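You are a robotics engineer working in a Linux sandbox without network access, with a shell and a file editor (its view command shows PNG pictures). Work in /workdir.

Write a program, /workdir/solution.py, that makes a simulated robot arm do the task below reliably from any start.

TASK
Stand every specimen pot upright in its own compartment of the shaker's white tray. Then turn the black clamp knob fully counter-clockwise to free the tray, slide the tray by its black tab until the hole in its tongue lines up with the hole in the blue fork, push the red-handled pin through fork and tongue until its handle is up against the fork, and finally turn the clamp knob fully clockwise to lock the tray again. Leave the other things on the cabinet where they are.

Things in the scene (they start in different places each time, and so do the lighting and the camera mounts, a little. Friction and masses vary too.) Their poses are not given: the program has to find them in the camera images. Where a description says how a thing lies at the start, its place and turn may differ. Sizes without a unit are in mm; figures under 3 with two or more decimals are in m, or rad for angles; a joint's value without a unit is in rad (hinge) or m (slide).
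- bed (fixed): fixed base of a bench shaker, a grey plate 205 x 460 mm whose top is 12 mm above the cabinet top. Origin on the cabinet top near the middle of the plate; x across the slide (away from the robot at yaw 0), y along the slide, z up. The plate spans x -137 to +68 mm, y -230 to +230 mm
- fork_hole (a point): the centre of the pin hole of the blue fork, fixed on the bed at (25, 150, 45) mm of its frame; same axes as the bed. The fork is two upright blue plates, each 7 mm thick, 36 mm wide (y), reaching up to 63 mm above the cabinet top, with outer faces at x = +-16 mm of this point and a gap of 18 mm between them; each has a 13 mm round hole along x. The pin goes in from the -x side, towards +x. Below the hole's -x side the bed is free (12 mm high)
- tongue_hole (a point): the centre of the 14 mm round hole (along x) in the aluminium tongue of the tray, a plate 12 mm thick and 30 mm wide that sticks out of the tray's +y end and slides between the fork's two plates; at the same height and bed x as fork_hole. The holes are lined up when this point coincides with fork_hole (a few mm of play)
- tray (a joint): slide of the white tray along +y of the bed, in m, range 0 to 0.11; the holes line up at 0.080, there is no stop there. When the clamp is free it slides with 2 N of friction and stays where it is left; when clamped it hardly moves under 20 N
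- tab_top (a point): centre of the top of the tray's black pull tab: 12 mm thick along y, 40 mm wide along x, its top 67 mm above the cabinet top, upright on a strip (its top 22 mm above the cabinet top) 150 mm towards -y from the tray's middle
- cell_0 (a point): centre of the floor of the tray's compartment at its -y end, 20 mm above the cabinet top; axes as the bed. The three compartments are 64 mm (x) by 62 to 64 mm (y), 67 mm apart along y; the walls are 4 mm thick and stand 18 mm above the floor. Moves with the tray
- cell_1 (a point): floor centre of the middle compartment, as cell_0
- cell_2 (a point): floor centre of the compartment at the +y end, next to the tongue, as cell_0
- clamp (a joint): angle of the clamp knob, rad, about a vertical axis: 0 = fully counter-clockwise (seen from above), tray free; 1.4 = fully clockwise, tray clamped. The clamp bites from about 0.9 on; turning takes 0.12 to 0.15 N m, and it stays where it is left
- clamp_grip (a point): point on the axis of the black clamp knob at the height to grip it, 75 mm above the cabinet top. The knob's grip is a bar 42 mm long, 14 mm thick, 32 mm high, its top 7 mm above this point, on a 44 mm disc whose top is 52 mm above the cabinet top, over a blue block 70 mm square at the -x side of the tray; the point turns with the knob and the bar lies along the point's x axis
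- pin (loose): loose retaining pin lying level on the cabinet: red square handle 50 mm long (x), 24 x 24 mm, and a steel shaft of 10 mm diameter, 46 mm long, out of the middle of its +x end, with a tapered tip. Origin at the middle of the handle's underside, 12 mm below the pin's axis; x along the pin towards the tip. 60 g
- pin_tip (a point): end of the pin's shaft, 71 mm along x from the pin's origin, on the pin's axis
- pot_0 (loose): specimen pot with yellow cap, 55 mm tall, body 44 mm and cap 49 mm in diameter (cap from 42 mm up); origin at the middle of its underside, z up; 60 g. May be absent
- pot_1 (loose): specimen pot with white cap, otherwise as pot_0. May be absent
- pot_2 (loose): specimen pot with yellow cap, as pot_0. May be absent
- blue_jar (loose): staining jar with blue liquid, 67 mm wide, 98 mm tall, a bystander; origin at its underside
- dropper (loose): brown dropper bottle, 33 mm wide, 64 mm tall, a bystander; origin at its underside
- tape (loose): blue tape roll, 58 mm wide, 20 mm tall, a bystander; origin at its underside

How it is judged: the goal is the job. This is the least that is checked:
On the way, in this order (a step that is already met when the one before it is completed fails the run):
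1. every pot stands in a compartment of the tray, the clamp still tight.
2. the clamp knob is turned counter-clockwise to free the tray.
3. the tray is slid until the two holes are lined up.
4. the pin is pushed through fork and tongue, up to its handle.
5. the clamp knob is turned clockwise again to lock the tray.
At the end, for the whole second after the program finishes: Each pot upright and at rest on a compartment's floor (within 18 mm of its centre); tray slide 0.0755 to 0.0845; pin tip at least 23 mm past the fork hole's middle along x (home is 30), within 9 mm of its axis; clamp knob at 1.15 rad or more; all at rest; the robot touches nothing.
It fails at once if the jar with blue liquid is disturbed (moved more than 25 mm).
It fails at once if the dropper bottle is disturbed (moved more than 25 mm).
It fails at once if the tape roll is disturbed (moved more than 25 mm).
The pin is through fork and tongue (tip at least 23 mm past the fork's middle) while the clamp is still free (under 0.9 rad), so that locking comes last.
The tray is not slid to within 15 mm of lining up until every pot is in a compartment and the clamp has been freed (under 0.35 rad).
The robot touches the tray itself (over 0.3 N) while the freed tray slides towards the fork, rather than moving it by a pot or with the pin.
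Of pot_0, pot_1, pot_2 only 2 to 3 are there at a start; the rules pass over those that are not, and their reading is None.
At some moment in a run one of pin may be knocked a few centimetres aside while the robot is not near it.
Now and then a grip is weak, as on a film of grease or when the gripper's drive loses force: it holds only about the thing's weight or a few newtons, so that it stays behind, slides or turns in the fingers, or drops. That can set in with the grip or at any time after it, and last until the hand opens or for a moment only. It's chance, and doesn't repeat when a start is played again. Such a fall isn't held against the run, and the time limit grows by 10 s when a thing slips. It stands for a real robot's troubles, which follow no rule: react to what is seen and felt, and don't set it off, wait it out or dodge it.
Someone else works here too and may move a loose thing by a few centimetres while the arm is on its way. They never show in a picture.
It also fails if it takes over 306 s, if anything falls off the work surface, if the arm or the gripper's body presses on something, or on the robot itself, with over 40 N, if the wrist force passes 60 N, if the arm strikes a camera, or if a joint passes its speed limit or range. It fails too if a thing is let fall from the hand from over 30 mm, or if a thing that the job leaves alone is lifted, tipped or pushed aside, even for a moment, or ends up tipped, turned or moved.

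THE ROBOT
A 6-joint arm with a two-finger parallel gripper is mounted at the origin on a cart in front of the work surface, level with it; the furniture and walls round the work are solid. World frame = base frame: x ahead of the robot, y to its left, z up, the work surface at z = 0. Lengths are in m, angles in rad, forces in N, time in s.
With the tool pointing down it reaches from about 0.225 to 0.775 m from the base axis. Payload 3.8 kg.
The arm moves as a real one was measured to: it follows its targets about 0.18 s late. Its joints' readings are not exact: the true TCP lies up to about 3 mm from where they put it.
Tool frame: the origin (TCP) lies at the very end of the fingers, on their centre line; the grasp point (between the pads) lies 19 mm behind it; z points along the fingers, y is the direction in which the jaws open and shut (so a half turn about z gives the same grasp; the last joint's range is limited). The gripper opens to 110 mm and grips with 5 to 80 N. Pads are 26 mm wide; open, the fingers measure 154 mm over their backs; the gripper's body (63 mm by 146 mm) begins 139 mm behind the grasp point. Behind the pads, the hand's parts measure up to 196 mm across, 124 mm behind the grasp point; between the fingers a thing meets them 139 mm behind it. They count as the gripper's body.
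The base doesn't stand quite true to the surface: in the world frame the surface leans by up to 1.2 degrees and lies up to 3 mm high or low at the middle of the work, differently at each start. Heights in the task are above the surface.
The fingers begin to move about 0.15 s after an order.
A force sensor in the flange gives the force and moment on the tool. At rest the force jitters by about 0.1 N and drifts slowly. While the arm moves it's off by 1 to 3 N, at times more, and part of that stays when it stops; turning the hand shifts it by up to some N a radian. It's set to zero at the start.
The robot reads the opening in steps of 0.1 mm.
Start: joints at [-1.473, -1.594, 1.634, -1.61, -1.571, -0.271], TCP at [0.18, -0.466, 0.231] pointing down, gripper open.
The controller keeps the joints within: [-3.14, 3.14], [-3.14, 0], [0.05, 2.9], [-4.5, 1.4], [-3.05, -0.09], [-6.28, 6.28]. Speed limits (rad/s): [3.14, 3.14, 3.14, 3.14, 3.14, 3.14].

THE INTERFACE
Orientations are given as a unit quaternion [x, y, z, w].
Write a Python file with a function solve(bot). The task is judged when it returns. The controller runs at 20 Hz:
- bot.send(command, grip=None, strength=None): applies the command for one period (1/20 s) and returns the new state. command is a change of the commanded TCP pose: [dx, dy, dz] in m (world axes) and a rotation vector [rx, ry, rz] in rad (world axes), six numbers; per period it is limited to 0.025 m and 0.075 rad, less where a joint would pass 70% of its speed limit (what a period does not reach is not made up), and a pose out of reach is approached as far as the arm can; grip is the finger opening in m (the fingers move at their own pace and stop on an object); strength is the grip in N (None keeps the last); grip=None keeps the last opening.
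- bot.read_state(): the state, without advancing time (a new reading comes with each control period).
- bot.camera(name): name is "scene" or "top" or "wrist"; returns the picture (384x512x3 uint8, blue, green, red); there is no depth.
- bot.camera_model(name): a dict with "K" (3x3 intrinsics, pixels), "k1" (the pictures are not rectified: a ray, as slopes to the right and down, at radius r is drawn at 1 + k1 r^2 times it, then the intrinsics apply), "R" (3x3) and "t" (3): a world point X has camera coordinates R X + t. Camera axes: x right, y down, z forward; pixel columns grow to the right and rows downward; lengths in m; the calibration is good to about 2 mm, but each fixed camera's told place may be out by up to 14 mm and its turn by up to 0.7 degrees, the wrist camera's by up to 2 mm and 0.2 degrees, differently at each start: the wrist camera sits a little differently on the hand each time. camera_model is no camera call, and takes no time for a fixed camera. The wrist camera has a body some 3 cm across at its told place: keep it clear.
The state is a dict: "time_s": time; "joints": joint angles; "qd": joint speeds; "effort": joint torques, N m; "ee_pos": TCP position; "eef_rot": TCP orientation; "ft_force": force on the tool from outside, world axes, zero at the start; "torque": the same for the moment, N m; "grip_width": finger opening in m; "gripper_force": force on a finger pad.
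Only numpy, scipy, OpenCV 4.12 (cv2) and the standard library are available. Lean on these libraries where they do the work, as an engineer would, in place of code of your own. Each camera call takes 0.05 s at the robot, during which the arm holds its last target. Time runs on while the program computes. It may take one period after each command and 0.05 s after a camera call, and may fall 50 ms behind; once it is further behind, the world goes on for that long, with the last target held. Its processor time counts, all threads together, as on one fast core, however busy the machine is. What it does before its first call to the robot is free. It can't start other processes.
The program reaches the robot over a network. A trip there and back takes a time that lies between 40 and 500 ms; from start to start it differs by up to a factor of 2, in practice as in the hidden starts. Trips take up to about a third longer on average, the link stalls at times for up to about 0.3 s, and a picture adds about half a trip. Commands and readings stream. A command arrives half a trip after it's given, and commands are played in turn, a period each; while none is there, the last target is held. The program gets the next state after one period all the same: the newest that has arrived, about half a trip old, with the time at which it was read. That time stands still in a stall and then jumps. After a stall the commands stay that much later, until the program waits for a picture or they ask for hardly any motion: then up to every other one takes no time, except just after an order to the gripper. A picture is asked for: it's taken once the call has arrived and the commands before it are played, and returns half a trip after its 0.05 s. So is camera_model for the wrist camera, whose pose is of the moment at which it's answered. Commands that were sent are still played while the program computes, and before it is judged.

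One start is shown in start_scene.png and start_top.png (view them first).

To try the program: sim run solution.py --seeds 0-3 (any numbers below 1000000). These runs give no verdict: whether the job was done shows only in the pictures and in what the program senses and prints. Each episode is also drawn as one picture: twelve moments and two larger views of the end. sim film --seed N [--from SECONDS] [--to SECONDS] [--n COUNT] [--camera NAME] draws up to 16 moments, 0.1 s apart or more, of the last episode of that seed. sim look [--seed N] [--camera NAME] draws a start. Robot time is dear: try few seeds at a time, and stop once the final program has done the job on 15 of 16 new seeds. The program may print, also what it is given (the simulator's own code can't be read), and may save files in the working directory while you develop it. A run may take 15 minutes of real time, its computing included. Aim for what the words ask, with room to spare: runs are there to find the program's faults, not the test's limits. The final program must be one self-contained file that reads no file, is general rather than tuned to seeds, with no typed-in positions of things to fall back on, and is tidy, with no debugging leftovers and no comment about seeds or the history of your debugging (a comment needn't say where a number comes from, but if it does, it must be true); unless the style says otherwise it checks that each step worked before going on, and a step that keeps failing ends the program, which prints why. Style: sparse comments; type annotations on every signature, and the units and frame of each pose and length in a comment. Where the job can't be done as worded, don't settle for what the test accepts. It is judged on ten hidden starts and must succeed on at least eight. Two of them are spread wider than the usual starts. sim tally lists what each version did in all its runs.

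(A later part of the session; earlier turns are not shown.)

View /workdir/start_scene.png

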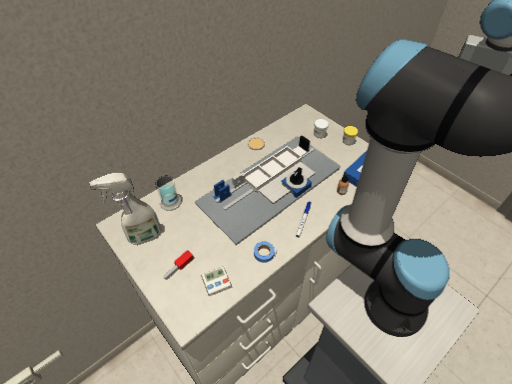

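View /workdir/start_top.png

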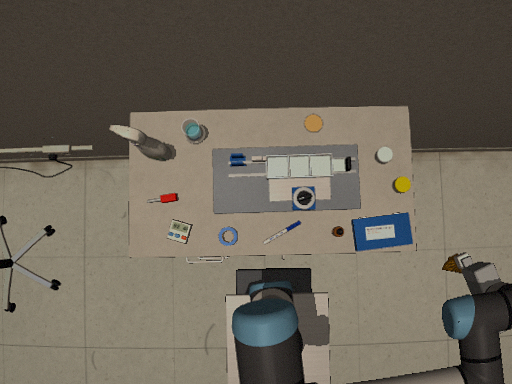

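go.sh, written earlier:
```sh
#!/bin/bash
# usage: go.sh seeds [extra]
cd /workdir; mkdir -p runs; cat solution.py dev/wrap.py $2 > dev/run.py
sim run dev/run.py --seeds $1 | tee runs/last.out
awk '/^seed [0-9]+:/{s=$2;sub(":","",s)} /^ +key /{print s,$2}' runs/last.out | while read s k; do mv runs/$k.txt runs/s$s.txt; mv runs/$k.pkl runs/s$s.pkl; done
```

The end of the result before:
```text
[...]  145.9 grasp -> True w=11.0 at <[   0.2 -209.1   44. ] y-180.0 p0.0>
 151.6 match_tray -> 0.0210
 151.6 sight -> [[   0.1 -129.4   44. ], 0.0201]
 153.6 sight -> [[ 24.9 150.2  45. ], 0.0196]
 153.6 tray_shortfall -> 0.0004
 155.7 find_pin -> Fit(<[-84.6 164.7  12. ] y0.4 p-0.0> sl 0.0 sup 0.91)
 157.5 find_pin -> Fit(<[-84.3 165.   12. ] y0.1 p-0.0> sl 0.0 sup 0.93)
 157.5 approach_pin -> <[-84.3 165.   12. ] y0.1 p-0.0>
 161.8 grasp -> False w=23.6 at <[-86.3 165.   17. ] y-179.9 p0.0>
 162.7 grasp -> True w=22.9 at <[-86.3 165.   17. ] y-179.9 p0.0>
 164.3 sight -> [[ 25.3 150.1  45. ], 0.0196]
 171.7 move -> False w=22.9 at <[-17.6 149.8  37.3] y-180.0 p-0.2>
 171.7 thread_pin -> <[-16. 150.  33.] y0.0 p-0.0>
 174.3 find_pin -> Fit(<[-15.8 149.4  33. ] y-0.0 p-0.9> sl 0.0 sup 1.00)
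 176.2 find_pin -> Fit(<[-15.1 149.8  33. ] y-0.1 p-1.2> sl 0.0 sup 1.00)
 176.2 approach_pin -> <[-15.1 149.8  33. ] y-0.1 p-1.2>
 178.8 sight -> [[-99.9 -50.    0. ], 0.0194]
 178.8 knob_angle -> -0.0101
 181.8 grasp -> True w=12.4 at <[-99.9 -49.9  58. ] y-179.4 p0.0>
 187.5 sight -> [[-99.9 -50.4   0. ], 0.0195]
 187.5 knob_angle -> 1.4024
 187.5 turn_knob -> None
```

```bash
cd /workdir && python3 dev/tr.py 507 171.6 173.0 1; python3 dev/tr.py 507 20.5 24.5 3; python3 dev/tr.py 507 110.5 114 4
```

```text
171.63 [-17.6 149.8  37.3] -180.0 F [-2.0  1.2 -0.9] Tz -0.00 w 22.9 g 12.0
171.68 [-17.6 149.8  37.3] -180.0 F [-2.1  1.3 -1.0] Tz -0.00 w 22.9 g 12.0
171.73 [-17.6 149.8  37.3] -180.0 F [-2.3  1.4 -0.7] Tz 0.01 w 22.9 g 12.0
171.78 [-17.6 149.8  37.3] -180.0 F [-2.5  1.2 -1.1] Tz 0.02 w 22.9 g 12.0
171.83 [-17.6 149.8  37.3] -180.0 F [-2.3  1.1 -1.0] Tz 0.01 w 22.9 g 12.0
171.88 [-17.6 149.8  37.3] -180.0 F [-2.2  1.0 -1.0] Tz 0.00 w 22.9 g 12.0
171.93 [-17.6 149.8  37.3] -180.0 F [-2.1  1.0 -0.9] Tz -0.00 w 22.9 g 12.0
171.98 [-17.5 149.8  37.3] -180.0 F [-0.3  1.2 -0.6] Tz 0.01 w 25.9 g 0.0
172.03 [-17.3 149.8  37.5] -180.0 F [-0.5  1.3 -0.1] Tz 0.01 w 34.9 g 0.0
172.08 [-17.2 149.8  37.5] -180.0 F [-0.7  1.5 -0.2] Tz 0.02 w 38.2 g 0.1
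172.13 [-17.2 149.8  37.5] -180.0 F [-0.5  1.2 -0.2] Tz 0.02 w 39.3 g 0.0
172.18 [-17.2 149.8  37.5] -180.0 F [-0.7  1.6 -0.2] Tz 0.03 w 39.7 g 0.1
172.23 [-17.2 149.8  37.5] -180.0 F [-0.4  1.4 -0.2] Tz 0.02 w 39.9 g 0.1
172.28 [-17.3 149.8  37.5] -180.0 F [-0.5  1.0 -0.2] Tz 0.03 w 40.0 g 0.1
172.33 [-17.3 149.8  37.6] -180.0 F [-0.9  1.6 -0.1] Tz 0.02 w 43.1 g 0.2
172.38 [-17.3 149.8  37.8] -180.0 F [-0.9  3.4  0.2] Tz 0.01 w 53.4 g 0.5
172.43 [-17.3 149.9  38.5] -180.0 F [-0.9  1.2 -0.8] Tz 0.01 w 57.7 g 0.0
172.48 [-17.4 149.8  40.1] -180.0 F [-0.3  1.1 -1.6] Tz 0.01 w 59.2 g 0.0
172.53 [-17.4 149.8  42.8] -180.0 F [-0.1  0.8 -2.2] Tz 0.02 w 59.8 g 0.0
172.58 [-17.4 149.8  47.2] -180.0 F [-1.1  0.5 -2.1] Tz 0.03 w 59.9 g 0.0
172.63 [-17.4 149.8  53.4] -180.0 F [-0.6 -0.3 -1.3] Tz 0.02 w 60.0 g 0.0
172.68 [-17.2 149.8  61.3] -180.0 F [-0.5 -0.3 -1.9] Tz 0.02 w 60.0 g 0.0
172.73 [-17.0 149.8  70.4] -180.0 F [ 0.1  0.3 -1.0] Tz 0.02 w 60.0 g 0.0
172.78 [-16.8 149.8  80.1] -180.0 F [-0.2 -0.5 -0.7] Tz 0.02 w 60.0 g 0.0
172.83 [-16.7 149.8  89.5] -180.0 F [-0.5  0.5 -1.6] Tz 0.01 w 60.0 g 0.0
172.88 [-16.6 149.9  97.9] -180.0 F [-0.9  0.4  0.1] Tz 0.00 w 60.0 g 0.0
172.93 [-16.5 149.9 104.8] -180.0 F [-0.3  0.1 -0.1] Tz 0.00 w 60.0 g 0.0
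172.98 [-16.6 149.9 110.2] -180.0 F [-0.1  0.9  0.4] Tz 0.01 w 60.0 g 0.0
20.52 [-30.2 310.9  28.3] -68.2 F [-0.4  0.8  0.1] Tz 0.00 w 40.0 g 0.0
20.67 [-29.6 311.2  26.7] -68.2 F [-0.8  1.1  0.5] Tz -0.01 w 40.0 g 0.0
20.82 [-29.0 311.5  25.0] -68.2 F [-0.0  1.5  0.6] Tz -0.02 w 40.0 g 0.0
20.97 [-28.4 311.8  23.4] -68.2 F [ 0.4  1.6 -0.1] Tz -0.02 w 40.0 g 0.0
21.12 [-27.8 312.2  21.7] -68.2 F [-0.4  1.4 -0.2] Tz -0.01 w 40.0 g 0.0
21.27 [-27.3 312.4  20.1] -68.2 F [-0.4  1.0 -0.2] Tz -0.00 w 40.0 g 0.0
21.42 [-26.7 312.8  18.4] -68.2 F [0.1 1.1 0.4] Tz -0.01 w 40.0 g 0.0
21.57 [-26.1 313.1  16.8] -68.2 F [-0.2  0.9  0.6] Tz -0.02 w 40.0 g 0.0
21.72 [-25.5 313.4  15.1] -68.2 F [-0.2  1.2  0.3] Tz -0.01 w 40.0 g 0.0
21.87 [-24.9 313.7  13.5] -68.2 F [-0.0  1.0  0.6] Tz -0.02 w 40.0 g 0.0
22.02 [-24.4 313.9  12.0] -68.2 F [0.1 0.8 0.3] Tz -0.01 w 40.0 g 0.0
22.17 [-24.2 314.0  11.4] -68.2 F [-0.5  1.1 -0.1] Tz -0.02 w 40.0 g 0.0
22.32 [-24.2 314.1  11.3] -68.2 F [-0.4  0.9  0.4] Tz 0.00 w 40.0 g 0.0
22.47 [-24.1 314.1  11.4] -68.2 F [-0.4  0.8  1.3] Tz -0.00 w 25.7 g 11.3
22.62 [-24.1 314.1  11.4] -68.2 F [-0.4  1.4  0.8] Tz -0.00 w 25.7 g 11.3
22.77 [-24.1 314.1  11.4] -68.2 F [-0.5  0.9  1.1] Tz 0.00 w 25.7 g 11.3
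22.92 [-24.1 314.1  11.5] -68.2 F [-0.4  1.3  0.9] Tz 0.01 w 25.7 g 11.2
23.07 [-25.2 313.5  13.7] -68.2 F [ 0.4  1.2 -1.6] Tz -0.01 w 25.5 g 11.0
23.22 [-29.0 311.5  24.5] -68.2 F [ 0.5  1.0 -1.3] Tz -0.02 w 25.5 g 11.0
23.37 [-35.1 308.4  42.2] -68.2 F [ 0.6  1.4 -0.9] Tz -0.04 w 25.5 g 11.0
23.52 [-41.9 304.8  62.0] -68.2 F [ 1.3  1.6 -1.1] Tz -0.03 w 25.5 g 11.0
23.67 [-49.0 301.2  82.0] -68.2 F [-0.4  0.7 -0.7] Tz -0.02 w 25.5 g 11.0
23.81 [-54.8 298.1  98.9] -68.2 F [-0.1  0.6 -0.7] Tz -0.02 w 25.5 g 11.0
23.97 [-58.5 296.3 109.1] -68.2 F [-0.6  1.3 -0.6] Tz -0.01 w 25.5 g 11.0
24.12 [-59.6 295.7 111.6] -68.2 F [-0.1  1.4 -1.3] Tz -0.04 w 25.5 g 11.0
24.27 [-59.8 295.6 112.1] -68.2 F [-0.0  1.5 -1.2] Tz -0.02 w 25.5 g 11.0
24.42 [-59.9 295.6 112.2] -68.2 F [-0.0  1.5 -1.3] Tz -0.01 w 25.5 g 11.0
110.51 [-49.1 210.8  40.6] 13.0 F [-0.8  0.0  0.1] Tz -0.00 w 40.0 g 0.0
110.71 [-49.1 210.8  38.3] 13.0 F [-0.9  0.4  0.6] Tz -0.01 w 40.0 g 0.0
110.91 [-49.1 210.8  35.9] 13.0 F [-1.3  0.2 -0.1] Tz -0.02 w 40.0 g 0.0
111.11 [-49.1 210.8  33.5] 13.0 F [-0.8 -0.1  0.1] Tz 0.01 w 40.0 g 0.0
111.31 [-49.1 210.8  31.2] 13.0 F [-0.9  0.4 -0.2] Tz -0.01 w 40.0 g 0.0
111.51 [-49.1 210.8  28.8] 13.0 F [-0.9  0.5  0.2] Tz -0.01 w 40.0 g 0.0
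111.71 [-49.1 210.8  26.4] 13.0 F [-1.4  0.5  0.2] Tz 0.01 w 40.0 g 0.0
111.91 [-49.1 210.8  24.1] 13.0 F [-1.0  0.3 -0.2] Tz -0.02 w 40.0 g 0.0
112.11 [-49.1 210.8  21.7] 13.0 F [-1.6  0.4  0.1] Tz 0.01 w 40.0 g 0.0
112.31 [-49.1 210.8  19.4] 13.0 F [-0.6  0.1 -0.2] Tz -0.01 w 40.0 g 0.0
112.51 [-49.1 210.8  17.4] 13.0 F [-1.0  0.6  0.0] Tz -0.01 w 40.0 g 0.0
112.70 [-49.1 210.8  17.1] 13.0 F [-1.2  0.5 -0.5] Tz -0.02 w 40.0 g 0.0
112.91 [-49.1 210.8  17.0] 13.0 F [-1.3  0.4 -0.4] Tz -0.01 w 22.9 g 12.0
113.11 [-49.1 210.8  17.0] 13.0 F [-1.4  0.6 -0.2] Tz -0.02 w 22.9 g 12.0
113.31 [-49.1 210.8  17.0] 13.0 F [-1.2  0.5 -0.1] Tz -0.01 w 22.9 g 12.0
113.51 [-49.3 210.8  19.7] 13.0 F [-1.3  0.5 -1.5] Tz -0.01 w 22.9 g 12.0
113.71 [-49.1 210.8  37.4] 13.0 F [-1.9  0.5 -1.3] Tz -0.00 w 22.9 g 12.0
113.91 [-48.9 210.9  65.0] 13.0 F [-0.8  1.0 -1.3] Tz -0.03 w 22.9 g 12.0
```

```bash
cd /workdir && python3 - <<'E'
import sys;sys.path.insert(0,'dev')
from ed import *
rep('''            arm.open(0.06, wait=False)
            if not low or''','''            if arm.width > 0.06:
                arm.open(0.06, wait=False)
            if not low or''')
rep('''                    expected = self.stage_pin(pin)
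            self.arm.open(PIN_OPENING)
            if not self.lined_up''','''                    expected = self.stage_pin(pin)
            self.arm.open(0.034)  # the tray's end wall is close beside a finger
            if not self.lined_up''')
save()
E
awk 'length>115{print FNR": "length}' solution.py; md5sum solution.py; sim run solution.py --seeds 600-607 | grep -v printed
```

```text
c8a670cfd60b7d8a883a0fe77327ac23  solution.py
seed 600: ran (13.57 s, 1.62 s of it while the program computed)
  peaks (forces smoothed over 0.04 s; joint_speed as a share of its limit): {'wrist_N': 1.16, 'joint_speed': 0.32}
    Stopped: the wrist pictures don't match the shaker
seed 601: ran (144.31 s, 2.32 s of it while the program computed)
  peaks (forces smoothed over 0.04 s; joint_speed as a share of its limit): {'wrist_N': 13.99, 'joint_speed': 0.35}; upsets: ['pin knocked at 7.8 s']
    Done: pots loaded, tray slid home, pinned and clamped
seed 602: ran (150.47 s, 2.58 s of it while the program computed)
  peaks (forces smoothed over 0.04 s; joint_speed as a share of its limit): {'wrist_N': 15.24, 'joint_speed': 0.35}
    Done: pots loaded, tray slid home, pinned and clamped
seed 603: ran (145.84 s, 2.22 s of it while the program computed)
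  peaks (forces smoothed over 0.04 s; joint_speed as a share of its limit): {'wrist_N': 13.54, 'joint_speed': 0.4}
    Done: pots loaded, tray slid home, pinned and clamped
seed 604: ran (170.07 s, 2.38 s of it while the program computed)
  peaks (forces smoothed over 0.04 s; joint_speed as a share of its limit): {'wrist_N': 15.73, 'joint_speed': 0.4}; upsets: ['pot_0 was moved 19 mm at 42.8 s', 'pin knocked at 55.3 s']
    Done: pots loaded, tray slid home, pinned and clamped
seed 605: ran (165.14 s, 2.69 s of it while the program computed)
  peaks (forces smoothed over 0.04 s; joint_speed as a share of its limit): {'wrist_N': 22.24, 'joint_speed': 0.35}
    Done: pots loaded, tray slid home, pinned and clamped
seed 606: ran (163.1 s, 2.54 s of it while the program computed)
  peaks (forces smoothed over 0.04 s; joint_speed as a share of its limit): {'wrist_N': 15.51, 'joint_speed': 0.46}; upsets: ['pot_1 was moved 31 mm at 2.4 s', 'pin knocked at 43.6 s']
    Done: pots loaded, tray slid home, pinned and clamped
seed 607: ran (169.39 s, 2.48 s of it while the program computed)
  peaks (forces smoothed over 0.04 s; joint_speed as a share of its limit): {'wrist_N': 14.83, 'joint_speed': 0.35}; upsets: ['pot_0 was moved 21 mm at 2.6 s']
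    Done: pots loaded, tray slid home, pinned and clamped
seed 600 drawn, picture: /workdir/pics/film_347_600.png
seed 601 drawn, picture: /workdir/pics/film_347_601.png
seed 602 drawn, picture: /workdir/pics/film_347_602.png
seed 603 drawn, picture: /workdir/pics/film_347_603.png
seed 604 drawn, picture: /workdir/pics/film_347_604.png
seed 605 drawn, picture: /workdir/pics/film_347_605.png
seed 606 drawn, picture: /workdir/pics/film_347_606.png
seed 607 drawn, picture: /workdir/pics/film_347_607.png
8 run
```

```bash
cd /workdir && dev/go.sh 600 dev/x_survey.py | grep -v -E "key|printed|drawn"; cat runs/s600.txt; python3 dev/show.py 600 0 20; cat dev/cal.py; grep -h calibrate runs/s*.txt | sed 's/.*Fit//' 
```

View /workdir/m.png

```text
seed 600: ran (13.48 s, 1.54 s of it while the program computed)
  peaks (forces smoothed over 0.04 s; joint_speed as a share of its limit): {'wrist_N': 1.16, 'joint_speed': 0.32}
    Stopped: the wrist pictures don't match the shaker
1 run
   0.0 match_tray -> -0.0670
  11.5 calibrate -> Fit(<[17.6 -6.2 -1.8] y-0.4 p0.1> sl 0.2 sup 0.61) mount [1.7 1.4 0.3]
from core import *
import core
def calib(sets):
    # sets: list of (views in bed frame, tray)
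    for name,arr,mv in (('fixed',core.FIXED_BOXES,0),('tray',core.TRAY_BOXES,1)):
        for k,box in enumerate(arr):
            rows=[];rhs=[]
            for vs,tr in sets:
                sl=np.array([0,0,tr,tr,0,0]);b=box+mv*sl
                boxes=np.vstack([core.FIXED_BOXES,KNOB_BOX,core.TRAY_BOXES+sl])
                for v in vs:
                    e=unhidden(top_edges(b,.002),boxes,v.eye())
                    if not len(e): continue
                    e,px,n,_=find_edges(v,e,4)
                    if not len(e): continue
                    P=e[:,:3];p0=v.project(P);J=np.stack([((v.project(P+MM*a)-p0)*n).sum(1) for a in np.eye(3)],1)
                    A=np.zeros((len(e),5));A[:,4]=J[:,2]
                    for j in range(4): A[:,j]=J[:,j//2]*(np.abs(P[:,j//2]-b[j])<1e-6)
                    rows.append(A);rhs.append(((px-p0)*n).sum(1))
            A=np.vstack(rows);r=np.concatenate(rhs)
            x=least_squares(lambda x:np.r_[A@x-r,x*.05],np.zeros(5),loss='cauchy',f_scale=.5).x
            print(name,k,(box[[0,1,2,3,5]]*1e3+x).round(1),'delta',x.round(1),(A!=0).sum(0),'med',np.median(abs(A@x-r)).round(2))
(<[ 1.7 19.2 -1.4] y-0.4 p0.9> sl -0.5 sup 0.92) mount [1.8 2.1 0.4]
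(<[ -5.1 -26.7  -2.1] y-0.5 p-0.1> sl 0.1 sup 0.90) mount [2.5 1.2 0.2]
(<[-16.4 -19.7   2.3] y0.4 p1.0> sl 0.2 sup 0.90) mount [ 3.1  0.7 -0.1]
(<[ 0.6 11.2 -1.2] y-0.5 p0.8> sl -1.1 sup 0.92) mount [2.5 1.3 0.2]
(<[-2.8  8.4  3. ] y-0.2 p-0.6> sl 0.1 sup 0.90) mount [1.5 2.4 0.5]
(<[ 1.7 18.7  3.9] y-0.7 p-0.4> sl -0.6 sup 0.94) mount [ 3.6  0.8 -0.2]
(<[23.   0.   3.3] y-0.3 p-0.5> sl -0.2 sup 0.89) mount [1.4 2.3 0.5]
(<[-1.1 13.2  3.3] y0.2 p0.4> sl -0.5 sup 0.94) mount [2.3 2.2 0.3]
(<[ -8.7 -17.5  -0.4] y-0.5 p-0.1> sl 0.2 sup 0.91) mount [2.3 0.5 0.1]
(<[-15.   -8.3   1.9] y0.2 p0.7> sl -0.0 sup 0.90) mount [ 1.3 -0.9 -0.3]
(<[14.2 13.6 -1.5] y-0.5 p-0.4> sl -1.2 sup 0.93) mount [2.1 1.8 0.1]
(<[ 6.2  1.1 -2.7] y-0.1 p0.8> sl -0.5 sup 0.92) mount [1.8 0.8 0.2]
(<[-2.9 -3.8  1.7] y-0.3 p-0.1> sl -0.1 sup 0.93) mount [ 0.3 -0.7 -0.2]
(<[  9.8 -20.6  -0.6] y-0.3 p-0.3> sl 0.3 sup 0.91) mount [ 0.2 -0.6 -0.2]
(<[9.8 0.9 0.7] y-0.7 p1.1> sl -1.4 sup 0.87) mount [0.6 1.1 0.4]
(<[13.8  1.9 -0.3] y-0.1 p1.2> sl 0.1 sup 0.92) mount [3.2 1.8 0.1]
(<[-3.9 -1.1 -2. ] y-0.1 p1.1> sl 0.7 sup 0.92) mount [2.  1.9 0.4]
(<[-12.6   4.   -0. ] y-0.4 p0.0> sl -0.1 sup 0.94) mount [ 1.  -0.3 -0.1]
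(<[ -2.5 -10.9  -2.5] y-0.0 p0.6> sl -0.3 sup 0.89) mount [ 0.4 -0.3  0. ]
(<[-1.3 -4.6  2.4] y-0.2 p0.3> sl -0.3 sup 0.92) mount [2.1 0.6 0.1]
(<[  5.7 -17.2  -1.4] y-0.3 p0.9> sl -1.4 sup 0.90) mount [2.4 1.7 0.4]
(<[17.6 -6.2 -1.8] y-0.4 p0.1> sl 0.2 sup 0.61) mount [1.7 1.4 0.3]
```

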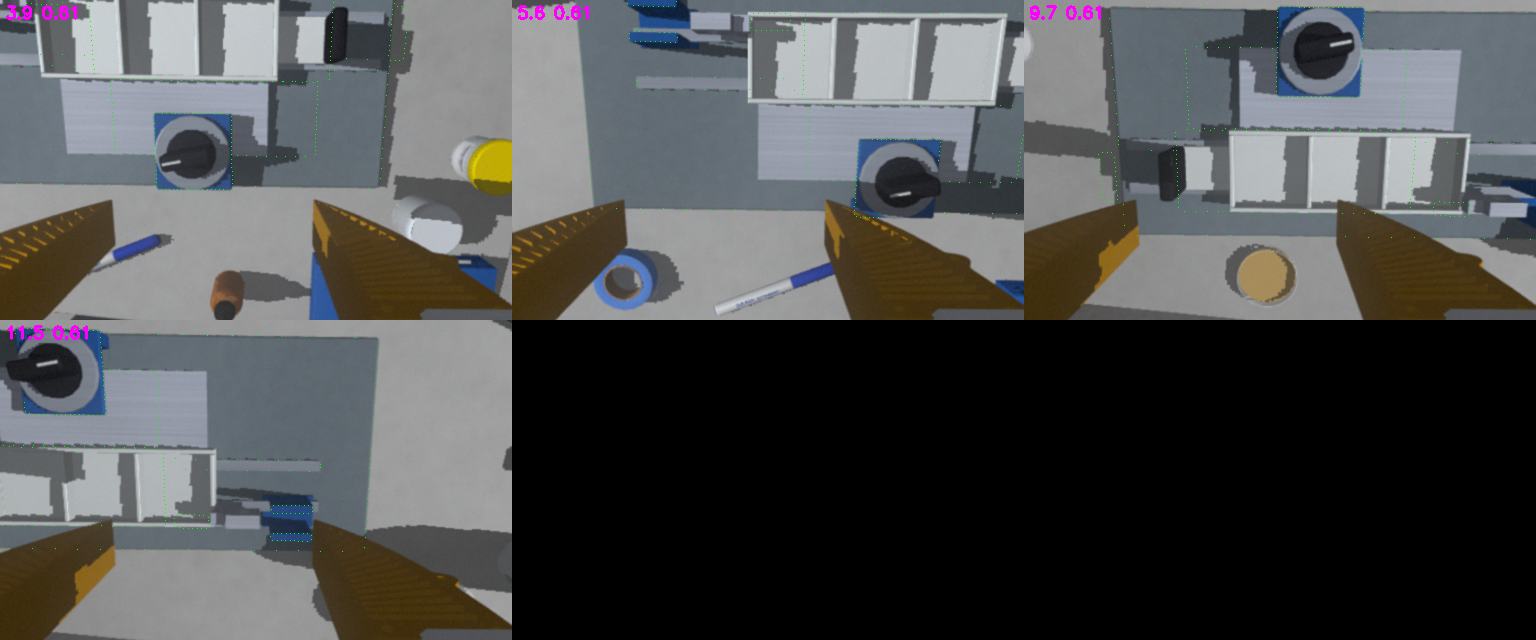

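```bash
cd /workdir && sim run dev/p3.py --seeds 600 >/dev/null; cat > dev/b9.py <<'E'
import sys,pickle,glob,time;sys.path.insert(0,'.')
from solution import *
np.set_printoptions(precision=3,suppress=True,linewidth=150)
def prof(view,w):
    slides=TRAY_HOME+np.arange(-0.1,0.04,MM);path=np.outer(slides,(0,1,0))
    edges=np.vstack([top_edges(box,4*MM) for box in TRAY_BOXES]);across=edges[edges[:,3]!=0,None,:3]+path
    before,after=(np.log(view.sample(across+(0,dy,0))+12) for dy in (-2*MM,2*MM))
    steps=ramp(np.linalg.norm(after-before,axis=-1),0.03,0.25).mean(axis=0)
    tab=grid((0,TAB_Y,TAB[5]),(0.016,0.004),2*MM).reshape(-1,1,3)+path
    return slides,steps+w*blackness(view.sample(tab)).mean(axis=0)
def ev(view,w):
    s,p=prof(view,w);i=p.argmax();return s[i],p[i],p[np.abs(s-s[i])>.012].max()
def V(v): return View(**dict(v,image=np.float32(cv2.imdecode(v['image'],1)),clear=cv2.imdecode(v['clear'],0)))
T=[]
for f in sorted(glob.glob('tops*/*.pkl')):
    t,s=pickle.load(open(f,'rb'));top=make_view(t['im'],t['m'],Arm.camera_of(t['m']))
    bed,score=match_bed(top,(0.5,0,0),(0.3,0.45),np.radians(np.arange(-36,37,2)));T.append((f,top,bed))
Wv=[]
for f in glob.glob('runs/s*.pkl'):
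    d=pickle.load(open(f,'rb'));L=open(f[:-3]+'txt').read().splitlines()
    tr={float(l.split()[0]):float(L[i+1].split()[-1].strip(']')) for i,l in enumerate(L[:-1]) if 'match_tray' in l and i and 'sight' in L[i+1]}
    Wv+=[(f,t,V(v),tr[round(t,1)]) for t,i,v,F,p in d['views'] if round(t,1) in tr]
for w in (0,.2,.4):
    R=[]
    for f,top,bed in T:
        s,a,b=ev(top.within(bed),w);old=match_tray(top.within(bed))
        fit=fit_edges([top],shaker_outline(s,False),bed,(0.01,0.01,0,0,0,0.03,0.01),(3,2,1.5))
        R.append((a-b,a,s,s-old,fit.slide,fit.support))
    R=np.array(sorted(R));print('top',w,len(R),R.min(0),R.max(0));print(R[:3]);print(R[np.abs(R[:,3])>.008])
    R=np.array(sorted((a-b,a,s-tr) for f,t,v,tr in Wv for s,a,b in [ev(v,w)]));print('wrist',len(R),R.min(0),R.max(0))
E
python3 dev/b9.py
```

```text
top 0 146 [ 0.329  0.684 -0.06  -0.002 -0.004  0.731] [ 0.615  0.978 -0.009  0.046  0.003  0.915]
[[ 0.329  0.877 -0.02   0.003 -0.003  0.78 ]
 [ 0.346  0.684 -0.058  0.001 -0.     0.821]
 [ 0.361  0.85  -0.04   0.002  0.002  0.76 ]]
[[ 0.433  0.978 -0.021  0.046 -0.001  0.802]
 [ 0.438  0.902 -0.03   0.009  0.     0.822]
 [ 0.471  0.89  -0.035  0.011 -0.001  0.767]]
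wrist 37 [ 0.029  0.323 -0.004] [ 0.168  0.344 -0.   ]
top 0.2 146 [ 0.389  0.787 -0.06  -0.002 -0.004  0.73 ] [ 0.805  1.178 -0.009  0.046  0.002  0.915]
[[ 0.389  0.951 -0.018  0.    -0.004  0.785]
 [ 0.482  1.069 -0.044  0.003 -0.001  0.749]
 [ 0.487  0.835 -0.038 -0.002  0.001  0.814]]
[[ 0.519  1.09  -0.035  0.011 -0.001  0.767]
 [ 0.589  1.178 -0.021  0.046 -0.001  0.802]
 [ 0.627  1.1   -0.03   0.009  0.     0.822]]
wrist 37 [ 0.15   0.47  -0.004] [ 0.365  0.544 -0.   ]
top 0.4 146 [ 0.499  0.846 -0.06  -0.001 -0.007  0.73 ] [ 1.003  1.378 -0.009  0.046  0.002  0.915]
[[ 0.499  1.147 -0.036  0.    -0.001  0.827]
 [ 0.513  1.314 -0.057  0.003  0.002  0.802]
 [ 0.53   1.269 -0.044  0.003 -0.001  0.749]]
[[ 0.568  1.29  -0.035  0.011 -0.001  0.767]
 [ 0.693  1.299 -0.03   0.009  0.     0.822]
 [ 0.716  1.378 -0.021  0.046 -0.001  0.802]]
wrist 37 [ 0.232  0.616 -0.004] [ 0.563  0.744 -0.   ]
```

```bash
cd /workdir && cp solution.py dev/old_solution.py && python3 - <<'E'
import sys;sys.path.insert(0,'dev')
from ed import *
s=open('solution.py').read()
a=s.index('def match_tray');b=s.index('def edge_field')
rep(s[a:b],'''def match_tray(view: View) -> float:
    """Rough y of the tray's middle, from its edges across the slide and its black tab."""
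    path = np.outer(TRAY_HOME + np.arange(-0.1, 0.04, MM), (0, 1, 0))
    edges = np.vstack([top_edges(box, 4 * MM) for box in TRAY_BOXES])
    across = edges[edges[:, 3] != 0, None, :3] + path
    before, after = (np.log(view.sample(across + (0, dy, 0)) + 12) for dy in (-2 * MM, 2 * MM))
    steps = ramp(np.linalg.norm(after - before, axis=-1), 0.03, 0.25).mean(axis=0)
    tab = blackness(view.sample(grid((0, TAB_Y, TAB[5]), (0.016, 0.004), 2 * MM).reshape(-1, 1, 3) + path))
    return float(path[np.convolve(steps + 0.3 * tab.mean(axis=0), np.hanning(9), "same").argmax(), 1])


''')
save()
E
cat > dev/b10.py <<'E'
import sys,pickle,glob,time;sys.path.insert(0,'.');sys.path.insert(0,'dev')
from solution import *
import old_solution as O
np.set_printoptions(precision=1,suppress=True,linewidth=150)
def V(v): return View(**dict(v,image=np.float32(cv2.imdecode(v['image'],1)),clear=cv2.imdecode(v['clear'],0)))
j=Job.__new__(Job);j.loaded=True
def fin(v,r):
    j.tray=r;tab,tray=j.sight(v,np.array([0,r+TAB_Y,TAB_HOLD]));return tab[1]+tray-r-TAB_Y
for f in sorted(glob.glob('runs/s*.pkl')):
    d=pickle.load(open(f,'rb'));L=open(f[:-3]+'txt').read().splitlines()
    ts={float(l.split()[0]) for i,l in enumerate(L[:-1]) if 'match_tray' in l and i and 'sight' in L[i+1]}
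    ref=[float(l.split()[-1].strip(']')) for i,l in enumerate(L[:-1]) if 'sight' in l and 'knob_angle' in L[i+1]]
    sf=[.02-float(l.split()[-1]) for l in L if 'tray_shortfall' in l]
    k=0
    for t,i,v,F,p in d['views']:
        if round(t,1) in ts and k<2:
            v=V(v);n,o=match_tray(v),O.match_tray(v);r=ref[0] if k==0 else (sf+[np.nan])[0];k+=1
            print(f,'new rough/final, old rough/final',1e3*(np.array([n,fin(v,n),o,fin(v,o)])-r))
R=[]
for f in sorted(glob.glob('tops*/*.pkl')):
    t,s=pickle.load(open(f,'rb'));top=make_view(t['im'],t['m'],Arm.camera_of(t['m']))
    bed,score=match_bed(top,(0.5,0,0),(0.3,0.45),np.radians(np.arange(-36,37,2)));s=match_tray(top.within(bed))
    fit=fit_edges([top],shaker_outline(s,False),bed,(0.01,0.01,0,0,0,0.03,0.01),(3,2,1.5));R.append((s+fit.slide,fit.slide,fit.support))
R=np.array(R)*1e3;print(R.min(0),R.max(0))
E
python3 dev/b10.py
```

```text
runs/s100.pkl new rough/final, old rough/final [-1.  -0.4  2.  -0.4]
runs/s101.pkl new rough/final, old rough/final [-0.7  0.   2.3  0. ]
runs/s102.pkl new rough/final, old rough/final [-1.2  0.   1.8  0. ]
runs/s102.pkl new rough/final, old rough/final [-1.5 -0.2  1.5 -0.2]
runs/s103.pkl new rough/final, old rough/final [-1.1 -0.1  1.9 -0.1]
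runs/s104.pkl new rough/final, old rough/final [-0.8  0.   2.2  0. ]
runs/s105.pkl new rough/final, old rough/final [-1.1 -0.4  2.9 -0.4]
runs/s106.pkl new rough/final, old rough/final [-1.4 -0.2  0.6 -0.2]
runs/s107.pkl new rough/final, old rough/final [-0.5 -0.   2.5 -0.1]
runs/s108.pkl new rough/final, old rough/final [-1.   0.2  2.   0.2]
runs/s109.pkl new rough/final, old rough/final [-0.2  0.4  3.8  0.4]
runs/s110.pkl new rough/final, old rough/final [-1.1 -0.1  2.9 -0. ]
runs/s111.pkl new rough/final, old rough/final [-0.5 -0.2  1.5 -0.2]
runs/s112.pkl new rough/final, old rough/final [-1.  -0.1  2.  -0.1]
runs/s112.pkl new rough/final, old rough/final [-0.8 -0.2  1.2 -0.2]
runs/s113.pkl new rough/final, old rough/final [-1. -0.  2. -0.]
runs/s113.pkl new rough/final, old rough/final [-0.7 -0.   2.3 -0. ]
runs/s114.pkl new rough/final, old rough/final [-0.5 -0.1  2.5 -0.1]
runs/s114.pkl new rough/final, old rough/final [-0.7  0.   2.3 -0. ]
runs/s115.pkl new rough/final, old rough/final [-0.5  0.1  2.5  0.1]
runs/s115.pkl new rough/final, old rough/final [-0.9 -0.2  2.1 -0.2]
runs/s16.pkl new rough/final, old rough/final [-0.5 -0.3  2.5 -0.3]
runs/s205.pkl new rough/final, old rough/final [-1.  0.  2.  0.]
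runs/s205.pkl new rough/final, old rough/final [-0.6  0.   1.4  0. ]
runs/s312.pkl new rough/final, old rough/final [-1.4 -0.2  3.6  3. ]
runs/s312.pkl new rough/final, old rough/final [-0.7 -0.1  3.3 -0. ]
runs/s317.pkl new rough/final, old rough/final [-0.4  0.1  2.6  0.1]
runs/s317.pkl new rough/final, old rough/final [-0.6  0.2  2.4  0.2]
runs/s407.pkl new rough/final, old rough/final [-0.6  0.1  2.4  0.1]
runs/s407.pkl new rough/final, old rough/final [-0.9 -0.   2.1 -0. ]
runs/s433.pkl new rough/final, old rough/final [-0.9  0.   2.1  0. ]
runs/s433.pkl new rough/final, old rough/final [-0.6 -0.   1.4 -0. ]
runs/s434.pkl new rough/final, old rough/final [-0.3  0.2  2.7  0.2]
runs/s434.pkl new rough/final, old rough/final [-0.6  0.2  2.4  0.2]
runs/s507.pkl new rough/final, old rough/final [-0.6  0.2  2.4  0.2]
runs/s507.pkl new rough/final, old rough/final [-0.6  0.   1.4  0. ]
runs/s6.pkl new rough/final, old rough/final [-1.8 -0.5  1.2 -0.5]
[-59.4  -4.7 726.4] [ -9.1   2.4 915.4]
```

```bash
cd /workdir && awk 'length>115{print FNR": "length}' solution.py; md5sum solution.py; sim run solution.py --seeds 600,700-707 | grep -v printed
```

```text
257f1a229275b09b63791f6f68732723  solution.py
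seed 600: ran (167.05 s, 2.58 s of it while the program computed)
  peaks (forces smoothed over 0.04 s; joint_speed as a share of its limit): {'wrist_N': 15.75, 'joint_speed': 0.46}; upsets: ['pin knocked at 55.5 s']
    Done: pots loaded, tray slid home, pinned and clamped
seed 700: ran (189.97 s, 2.32 s of it while the program computed)
  peaks (forces smoothed over 0.04 s; joint_speed as a share of its limit): {'wrist_N': 15.59, 'joint_speed': 0.34}; upsets: ['pot_0 was moved 31 mm at 2.5 s', 'pin knocked at 50.4 s']
    Done: pots loaded, tray slid home, pinned and clamped
seed 701: ran (160.77 s, 2.53 s of it while the program computed)
  peaks (forces smoothed over 0.04 s; joint_speed as a share of its limit): {'wrist_N': 14.33, 'joint_speed': 0.41}; upsets: ['pot_0 was moved 23 mm at 2.8 s', 'pin knocked at 44.7 s']
    Done: pots loaded, tray slid home, pinned and clamped
seed 702: ran (143.22 s, 2.27 s of it while the program computed)
  peaks (forces smoothed over 0.04 s; joint_speed as a share of its limit): {'wrist_N': 18.41, 'joint_speed': 0.42}; upsets: ['pin knocked at 10.4 s']
    Done: pots loaded, tray slid home, pinned and clamped
seed 703: ran (168.7 s, 2.27 s of it while the program computed)
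  peaks (forces smoothed over 0.04 s; joint_speed as a share of its limit): {'wrist_N': 15.62, 'joint_speed': 0.47}
    Done: pots loaded, tray slid home, pinned and clamped
seed 704: ran (166.83 s, 2.27 s of it while the program computed)
  peaks (forces smoothed over 0.04 s; joint_speed as a share of its limit): {'wrist_N': 13.26, 'joint_speed': 0.36}; upsets: ['pin knocked at 39.4 s', 'pot_0 was moved 15 mm at 39.9 s']
    Done: pots loaded, tray slid home, pinned and clamped
seed 705: ran (183.9 s, 2.24 s of it while the program computed)
  peaks (forces smoothed over 0.04 s; joint_speed as a share of its limit): {'wrist_N': 14.75, 'joint_speed': 0.35}; upsets: ['pot_0 was moved 32 mm at 9.1 s', 'pin knocked at 39.1 s']
    Done: pots loaded, tray slid home, pinned and clamped
seed 706: ran (157.02 s, 1.95 s of it while the program computed)
  peaks (forces smoothed over 0.04 s; joint_speed as a share of its limit): {'wrist_N': 15.28, 'joint_speed': 0.45}; upsets: ['pin knocked at 40.4 s']
    Done: pots loaded, tray slid home, pinned and clamped
seed 707: ran (188.87 s, 2.27 s of it while the program computed)
  peaks (forces smoothed over 0.04 s; joint_speed as a share of its limit): {'wrist_N': 14.91, 'joint_speed': 0.36}; upsets: ['pin knocked at 44.6 s']
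    Done: pots loaded, tray slid home, pinned and clamped
seed 600 drawn, picture: /workdir/pics/film_358_600.png
seed 700 drawn, picture: /workdir/pics/film_358_700.png
seed 701 drawn, picture: /workdir/pics/film_358_701.png
seed 702 drawn, picture: /workdir/pics/film_358_702.png
seed 703 drawn, picture: /workdir/pics/film_358_703.png
seed 704 drawn, picture: /workdir/pics/film_358_704.png
seed 705 drawn, picture: /workdir/pics/film_358_705.png
seed 706 drawn, picture: /workdir/pics/film_358_706.png
seed 707 drawn, picture: /workdir/pics/film_358_707.png
9 run
```

```bash
cd /workdir && sim run solution.py --seeds 708-715 | grep -v -E "printed|drawn"; sim tally | tail -4; md5sum solution.py
```

```text
seed 708: ran (160.72 s, 3.25 s of it while the program computed)
  peaks (forces smoothed over 0.04 s; joint_speed as a share of its limit): {'wrist_N': 15.12, 'joint_speed': 0.49}; upsets: ['pin knocked at 43.3 s']
    Stopped: the wrist camera does not find the pin
seed 709: ran (201.53 s, 2.42 s of it while the program computed)
  peaks (forces smoothed over 0.04 s; joint_speed as a share of its limit): {'wrist_N': 22.57, 'joint_speed': 0.52}; upsets: ['pin knocked at 48.0 s']
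    Done: pots loaded, tray slid home, pinned and clamped
seed 710: ran (174.73 s, 2.38 s of it while the program computed)
  peaks (forces smoothed over 0.04 s; joint_speed as a share of its limit): {'wrist_N': 14.49, 'joint_speed': 0.35}; upsets: ['pin knocked at 44.5 s']
    Done: pots loaded, tray slid home, pinned and clamped
seed 711: ran (153.71 s, 2.42 s of it while the program computed)
  peaks (forces smoothed over 0.04 s; joint_speed as a share of its limit): {'wrist_N': 15.46, 'joint_speed': 0.37}; upsets: ['pot_0 was moved 17 mm at 2.7 s']
    Done: pots loaded, tray slid home, pinned and clamped
seed 712: ran (149.97 s, 2.22 s of it while the program computed)
  peaks (forces smoothed over 0.04 s; joint_speed as a share of its limit): {'wrist_N': 15.02, 'joint_speed': 0.35}; upsets: ['pot_0 was moved 18 mm at 44.6 s']
    Done: pots loaded, tray slid home, pinned and clamped
seed 713: ran (146.25 s, 2.31 s of it while the program computed)
  peaks (forces smoothed over 0.04 s; joint_speed as a share of its limit): {'wrist_N': 13.49, 'joint_speed': 0.5}; upsets: ['pot_1 was moved 25 mm at 43.3 s']
    Done: pots loaded, tray slid home, pinned and clamped
seed 714: ran (147.07 s, 2.65 s of it while the program computed)
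  peaks (forces smoothed over 0.04 s; joint_speed as a share of its limit): {'wrist_N': 13.17, 'joint_speed': 0.39}
    Done: pots loaded, tray slid home, pinned and clamped
seed 715: stopped at 45.13 s: the arm or the gripper's body pressed on something with over 40 N (arm wrist2 on wall_x1_c0) (45.13 s, 2.45 s of it while the program computed)
  peaks (forces smoothed over 0.04 s; joint_speed as a share of its limit): {'wrist_N': 11.48, 'joint_speed': 0.38}; upsets: ['pot_1 was moved 33 mm at 42.7 s']
8 run
version 24, dev/run.py: 1 runs, on seeds 507; peak wrist force 14 N, highest fall 1 mm, largest shift of a thing to be left alone 0 mm
version 25, solution.py: 8 runs, on seeds 600-607; peak wrist force 22 N, highest fall 1 mm, largest shift of a thing to be left alone 0 mm
version 26, dev/run.py: 1 runs, on seeds 600; peak wrist force 1 N, highest fall 0 mm, largest shift of a thing to be left alone 0 mm
version 27, solution.py as it stands: 17 runs, on seeds 600,700-715; peak wrist force 23 N, highest fall 1 mm, largest shift of a thing to be left alone 0 mm
257f1a229275b09b63791f6f68732723  solution.py
```

```bash
cd /workdir && cp $(ls -t pics/film_*_715.png | head -1) a.png; cp $(ls -t pics/film_*_708.png | head -1) b.png; sim film --seed 715 --from 41 --to 45.1 --n 8 --camera top
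```

View /workdir/a.png

View /workdir/b.png

```text
picture: /workdir/pics/part_4_715.png
```

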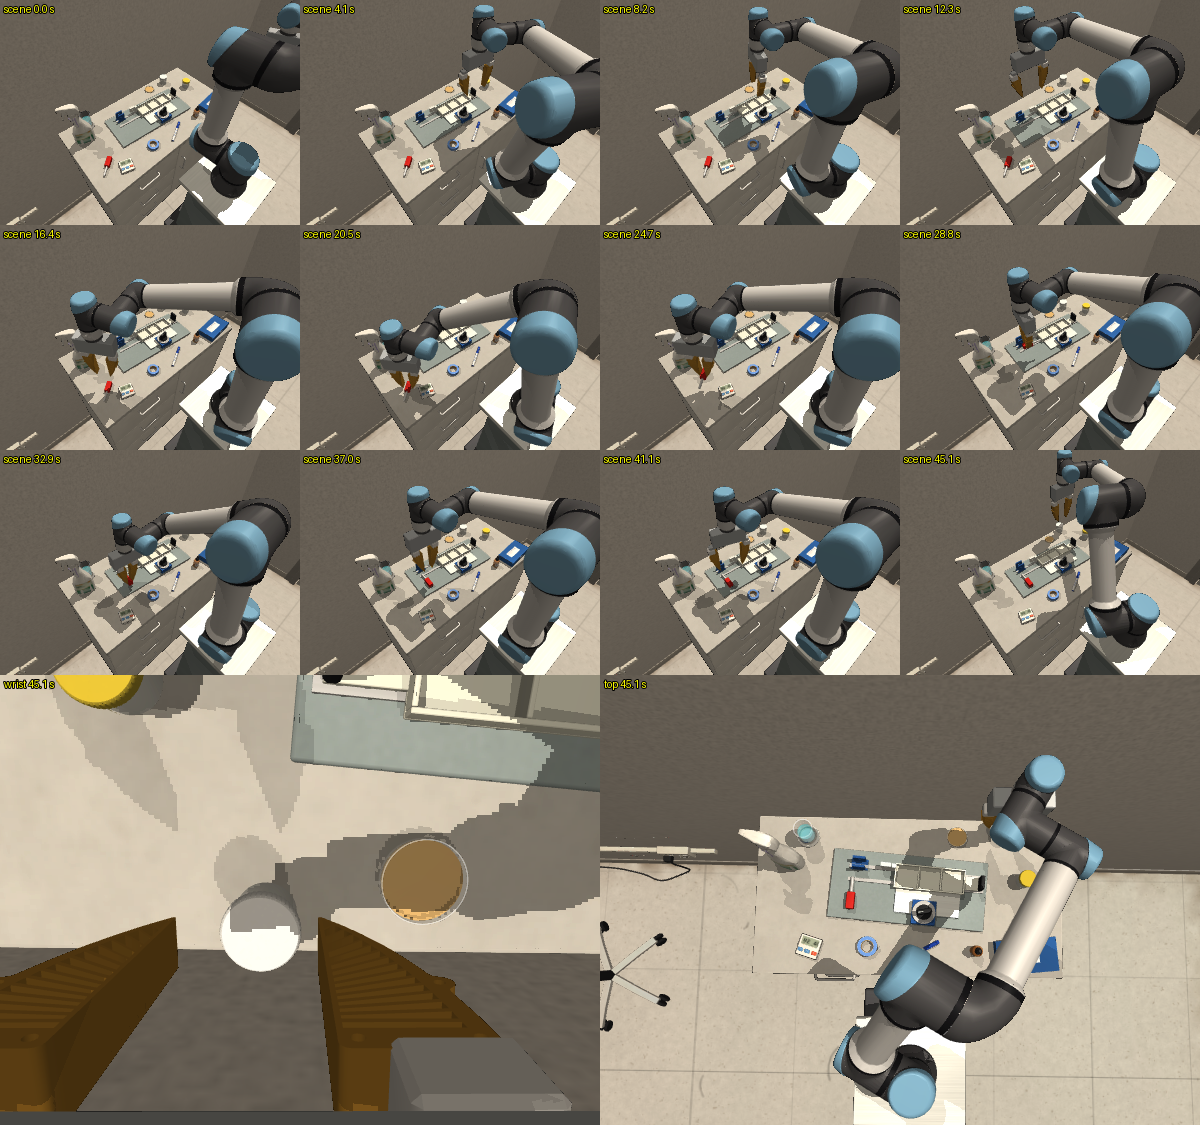

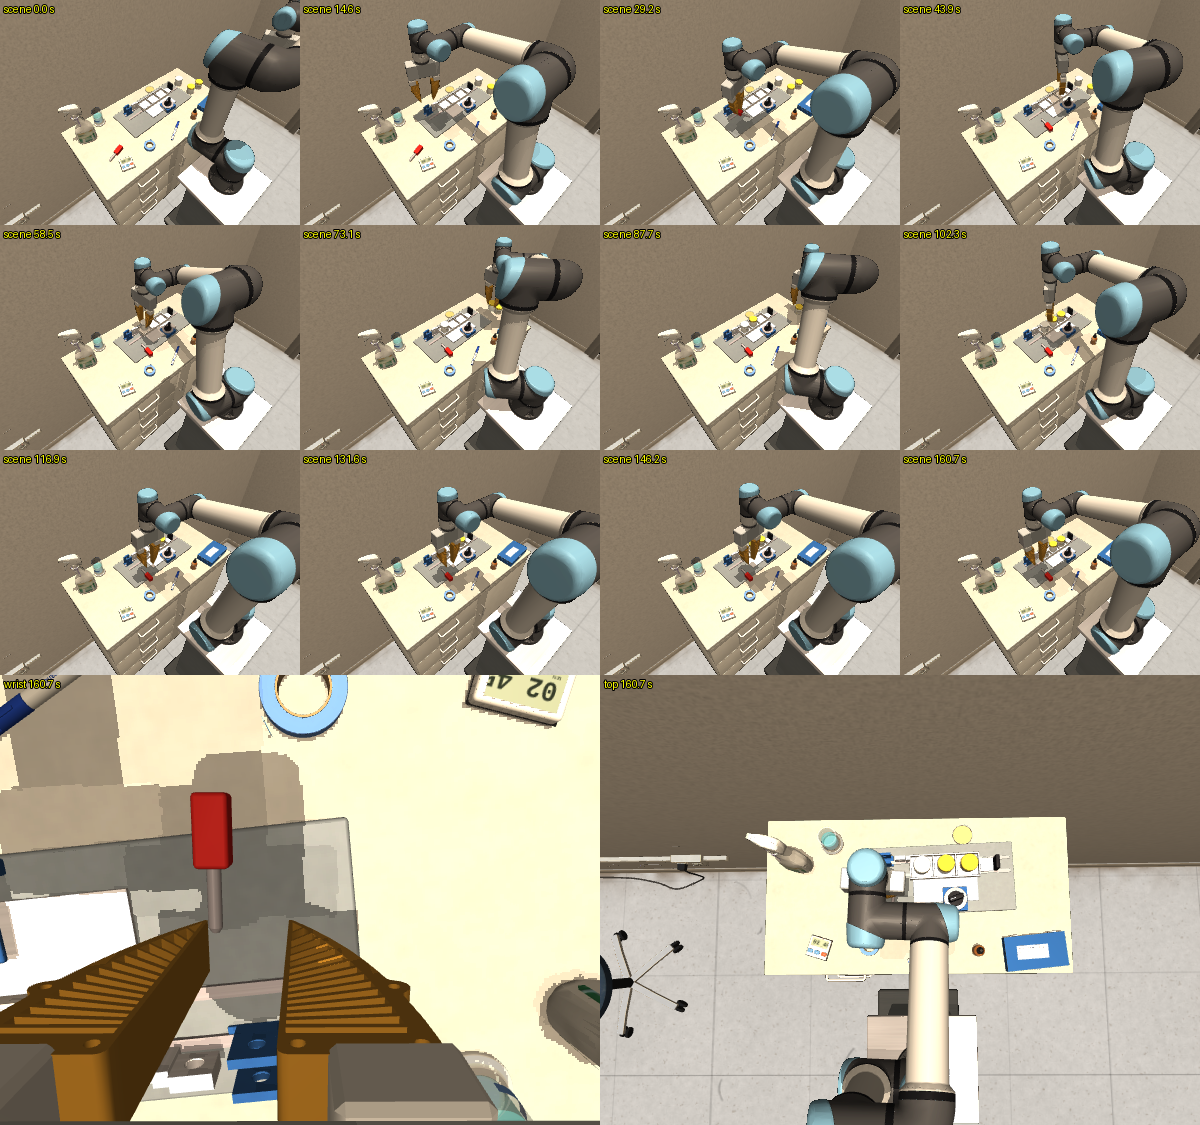

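```bash
cd /workdir && python3 - <<'E'
import sys,pickle
from solution import *
np.set_printoptions(precision=3,suppress=True)
D=pickle.load(open('data/starts.pkl','rb'))+pickle.load(open('data/starts3.pkl','rb'));R=[]
for f,top,side,bed,tray in D:
    w=find_wall(top.within(np.linalg.inv(bed)),bed)
    for p in find_pots(top): q=apply(bed,p);R.append((w-q[0],np.hypot(*q[:2]),q[0],q[1],w))
R=np.array(R);print(len(R),R[R[:,0].argsort()[:10]],R[R[:,1].argsort()[-10:]],np.percentile(R[:,4],[0,50,100]),(R[:,0]<.09).mean(),sep='\n')
E
cat > dev/x_knock.py <<'E'
def _run(self):
    self.fetch_pin(self.search_pin(self.survey()))
    self.arm.travel(hand_pose((0,-.3,.15),np.pi/2))
    while self.arm.state['time_s']<50: self.arm.send(self.arm.target)
    p=self.approach_pin(pose_of(PIN_STAGE));print(p)
Job.run=_run
E
dev/go.sh 708 dev/x_knock.py | grep -v -E "key|printed|drawn"; tail -9 runs/s708.txt; python3 dev/show.py 708 50 99
```

View /workdir/m.png

```text
359
[[ 0.062  0.712  0.678 -0.218  0.74 ]
 [ 0.078  0.698  0.657 -0.234  0.735]
 [ 0.079  0.716  0.662 -0.272  0.741]
 [ 0.087  0.711  0.643 -0.304  0.73 ]
 [ 0.088  0.715  0.659 -0.276  0.747]
 [ 0.095  0.695  0.624 -0.305  0.719]
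 [ 0.1    0.714  0.634 -0.327  0.734]
 [ 0.1    0.669  0.623 -0.245  0.722]
 [ 0.101  0.684  0.63  -0.267  0.731]
 [ 0.109  0.7    0.637 -0.291  0.746]]
[[ 0.136  0.717  0.594 -0.401  0.73 ]
 [ 0.15   0.717  0.591 -0.407  0.741]
 [ 0.115  0.717  0.628 -0.348  0.742]
 [ 0.121  0.718  0.627 -0.35   0.748]
 [ 0.116  0.721  0.632 -0.346  0.748]
 [ 0.124  0.723  0.633 -0.349  0.757]
 [ 0.115  0.725  0.62  -0.375  0.735]
 [ 0.147  0.726  0.594 -0.417  0.741]
 [ 0.122  0.727  0.636 -0.351  0.758]
 [ 0.131  0.742  0.632 -0.389  0.763]]
[0.716 0.738 0.842]
0.013927576601671309
seed 708: ran (70.09 s, 2.39 s of it while the program computed)
  peaks (forces smoothed over 0.04 s; joint_speed as a share of its limit): {'wrist_N': 6.89, 'joint_speed': 0.49}; upsets: ['pin knocked at 41.7 s']
    None
    Done: pots loaded, tray slid home, pinned and clamped
1 run
  39.9 find_pin -> Fit(<[-84.6 164.7  12. ] y0.5 p-0.0> sl 0.0 sup 0.88)
  39.9 approach_pin -> <[-84.6 164.7  12. ] y0.5 p-0.0>
  53.9 find_pin -> Fit(<[-142.4  136.7    0. ] y-6.3 p-0.0> sl 0.0 sup 0.97)
  60.2 find_pin -> Fit(<[-138.6  136.7   12. ] y-6.2 p-0.0> sl 0.0 sup 0.95)
  62.5 find_pin -> Fit(<[-135.6  135.     0. ] y-6.2 p-0.0> sl 0.0 sup 1.00)
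  64.4 find_pin -> Fit(<[-138.8  136.8   12. ] y-6.2 p-0.0> sl 0.0 sup 0.84)
  66.7 find_pin -> Fit(<[-135.8  135.1   -0. ] y-6.2 p-0.0> sl 0.0 sup 1.00)
  68.6 find_pin -> Fit(<[-138.5  136.7   12. ] y-6.1 p-0.0> sl 0.0 sup 0.89)
  68.6 approach_pin -> None
```

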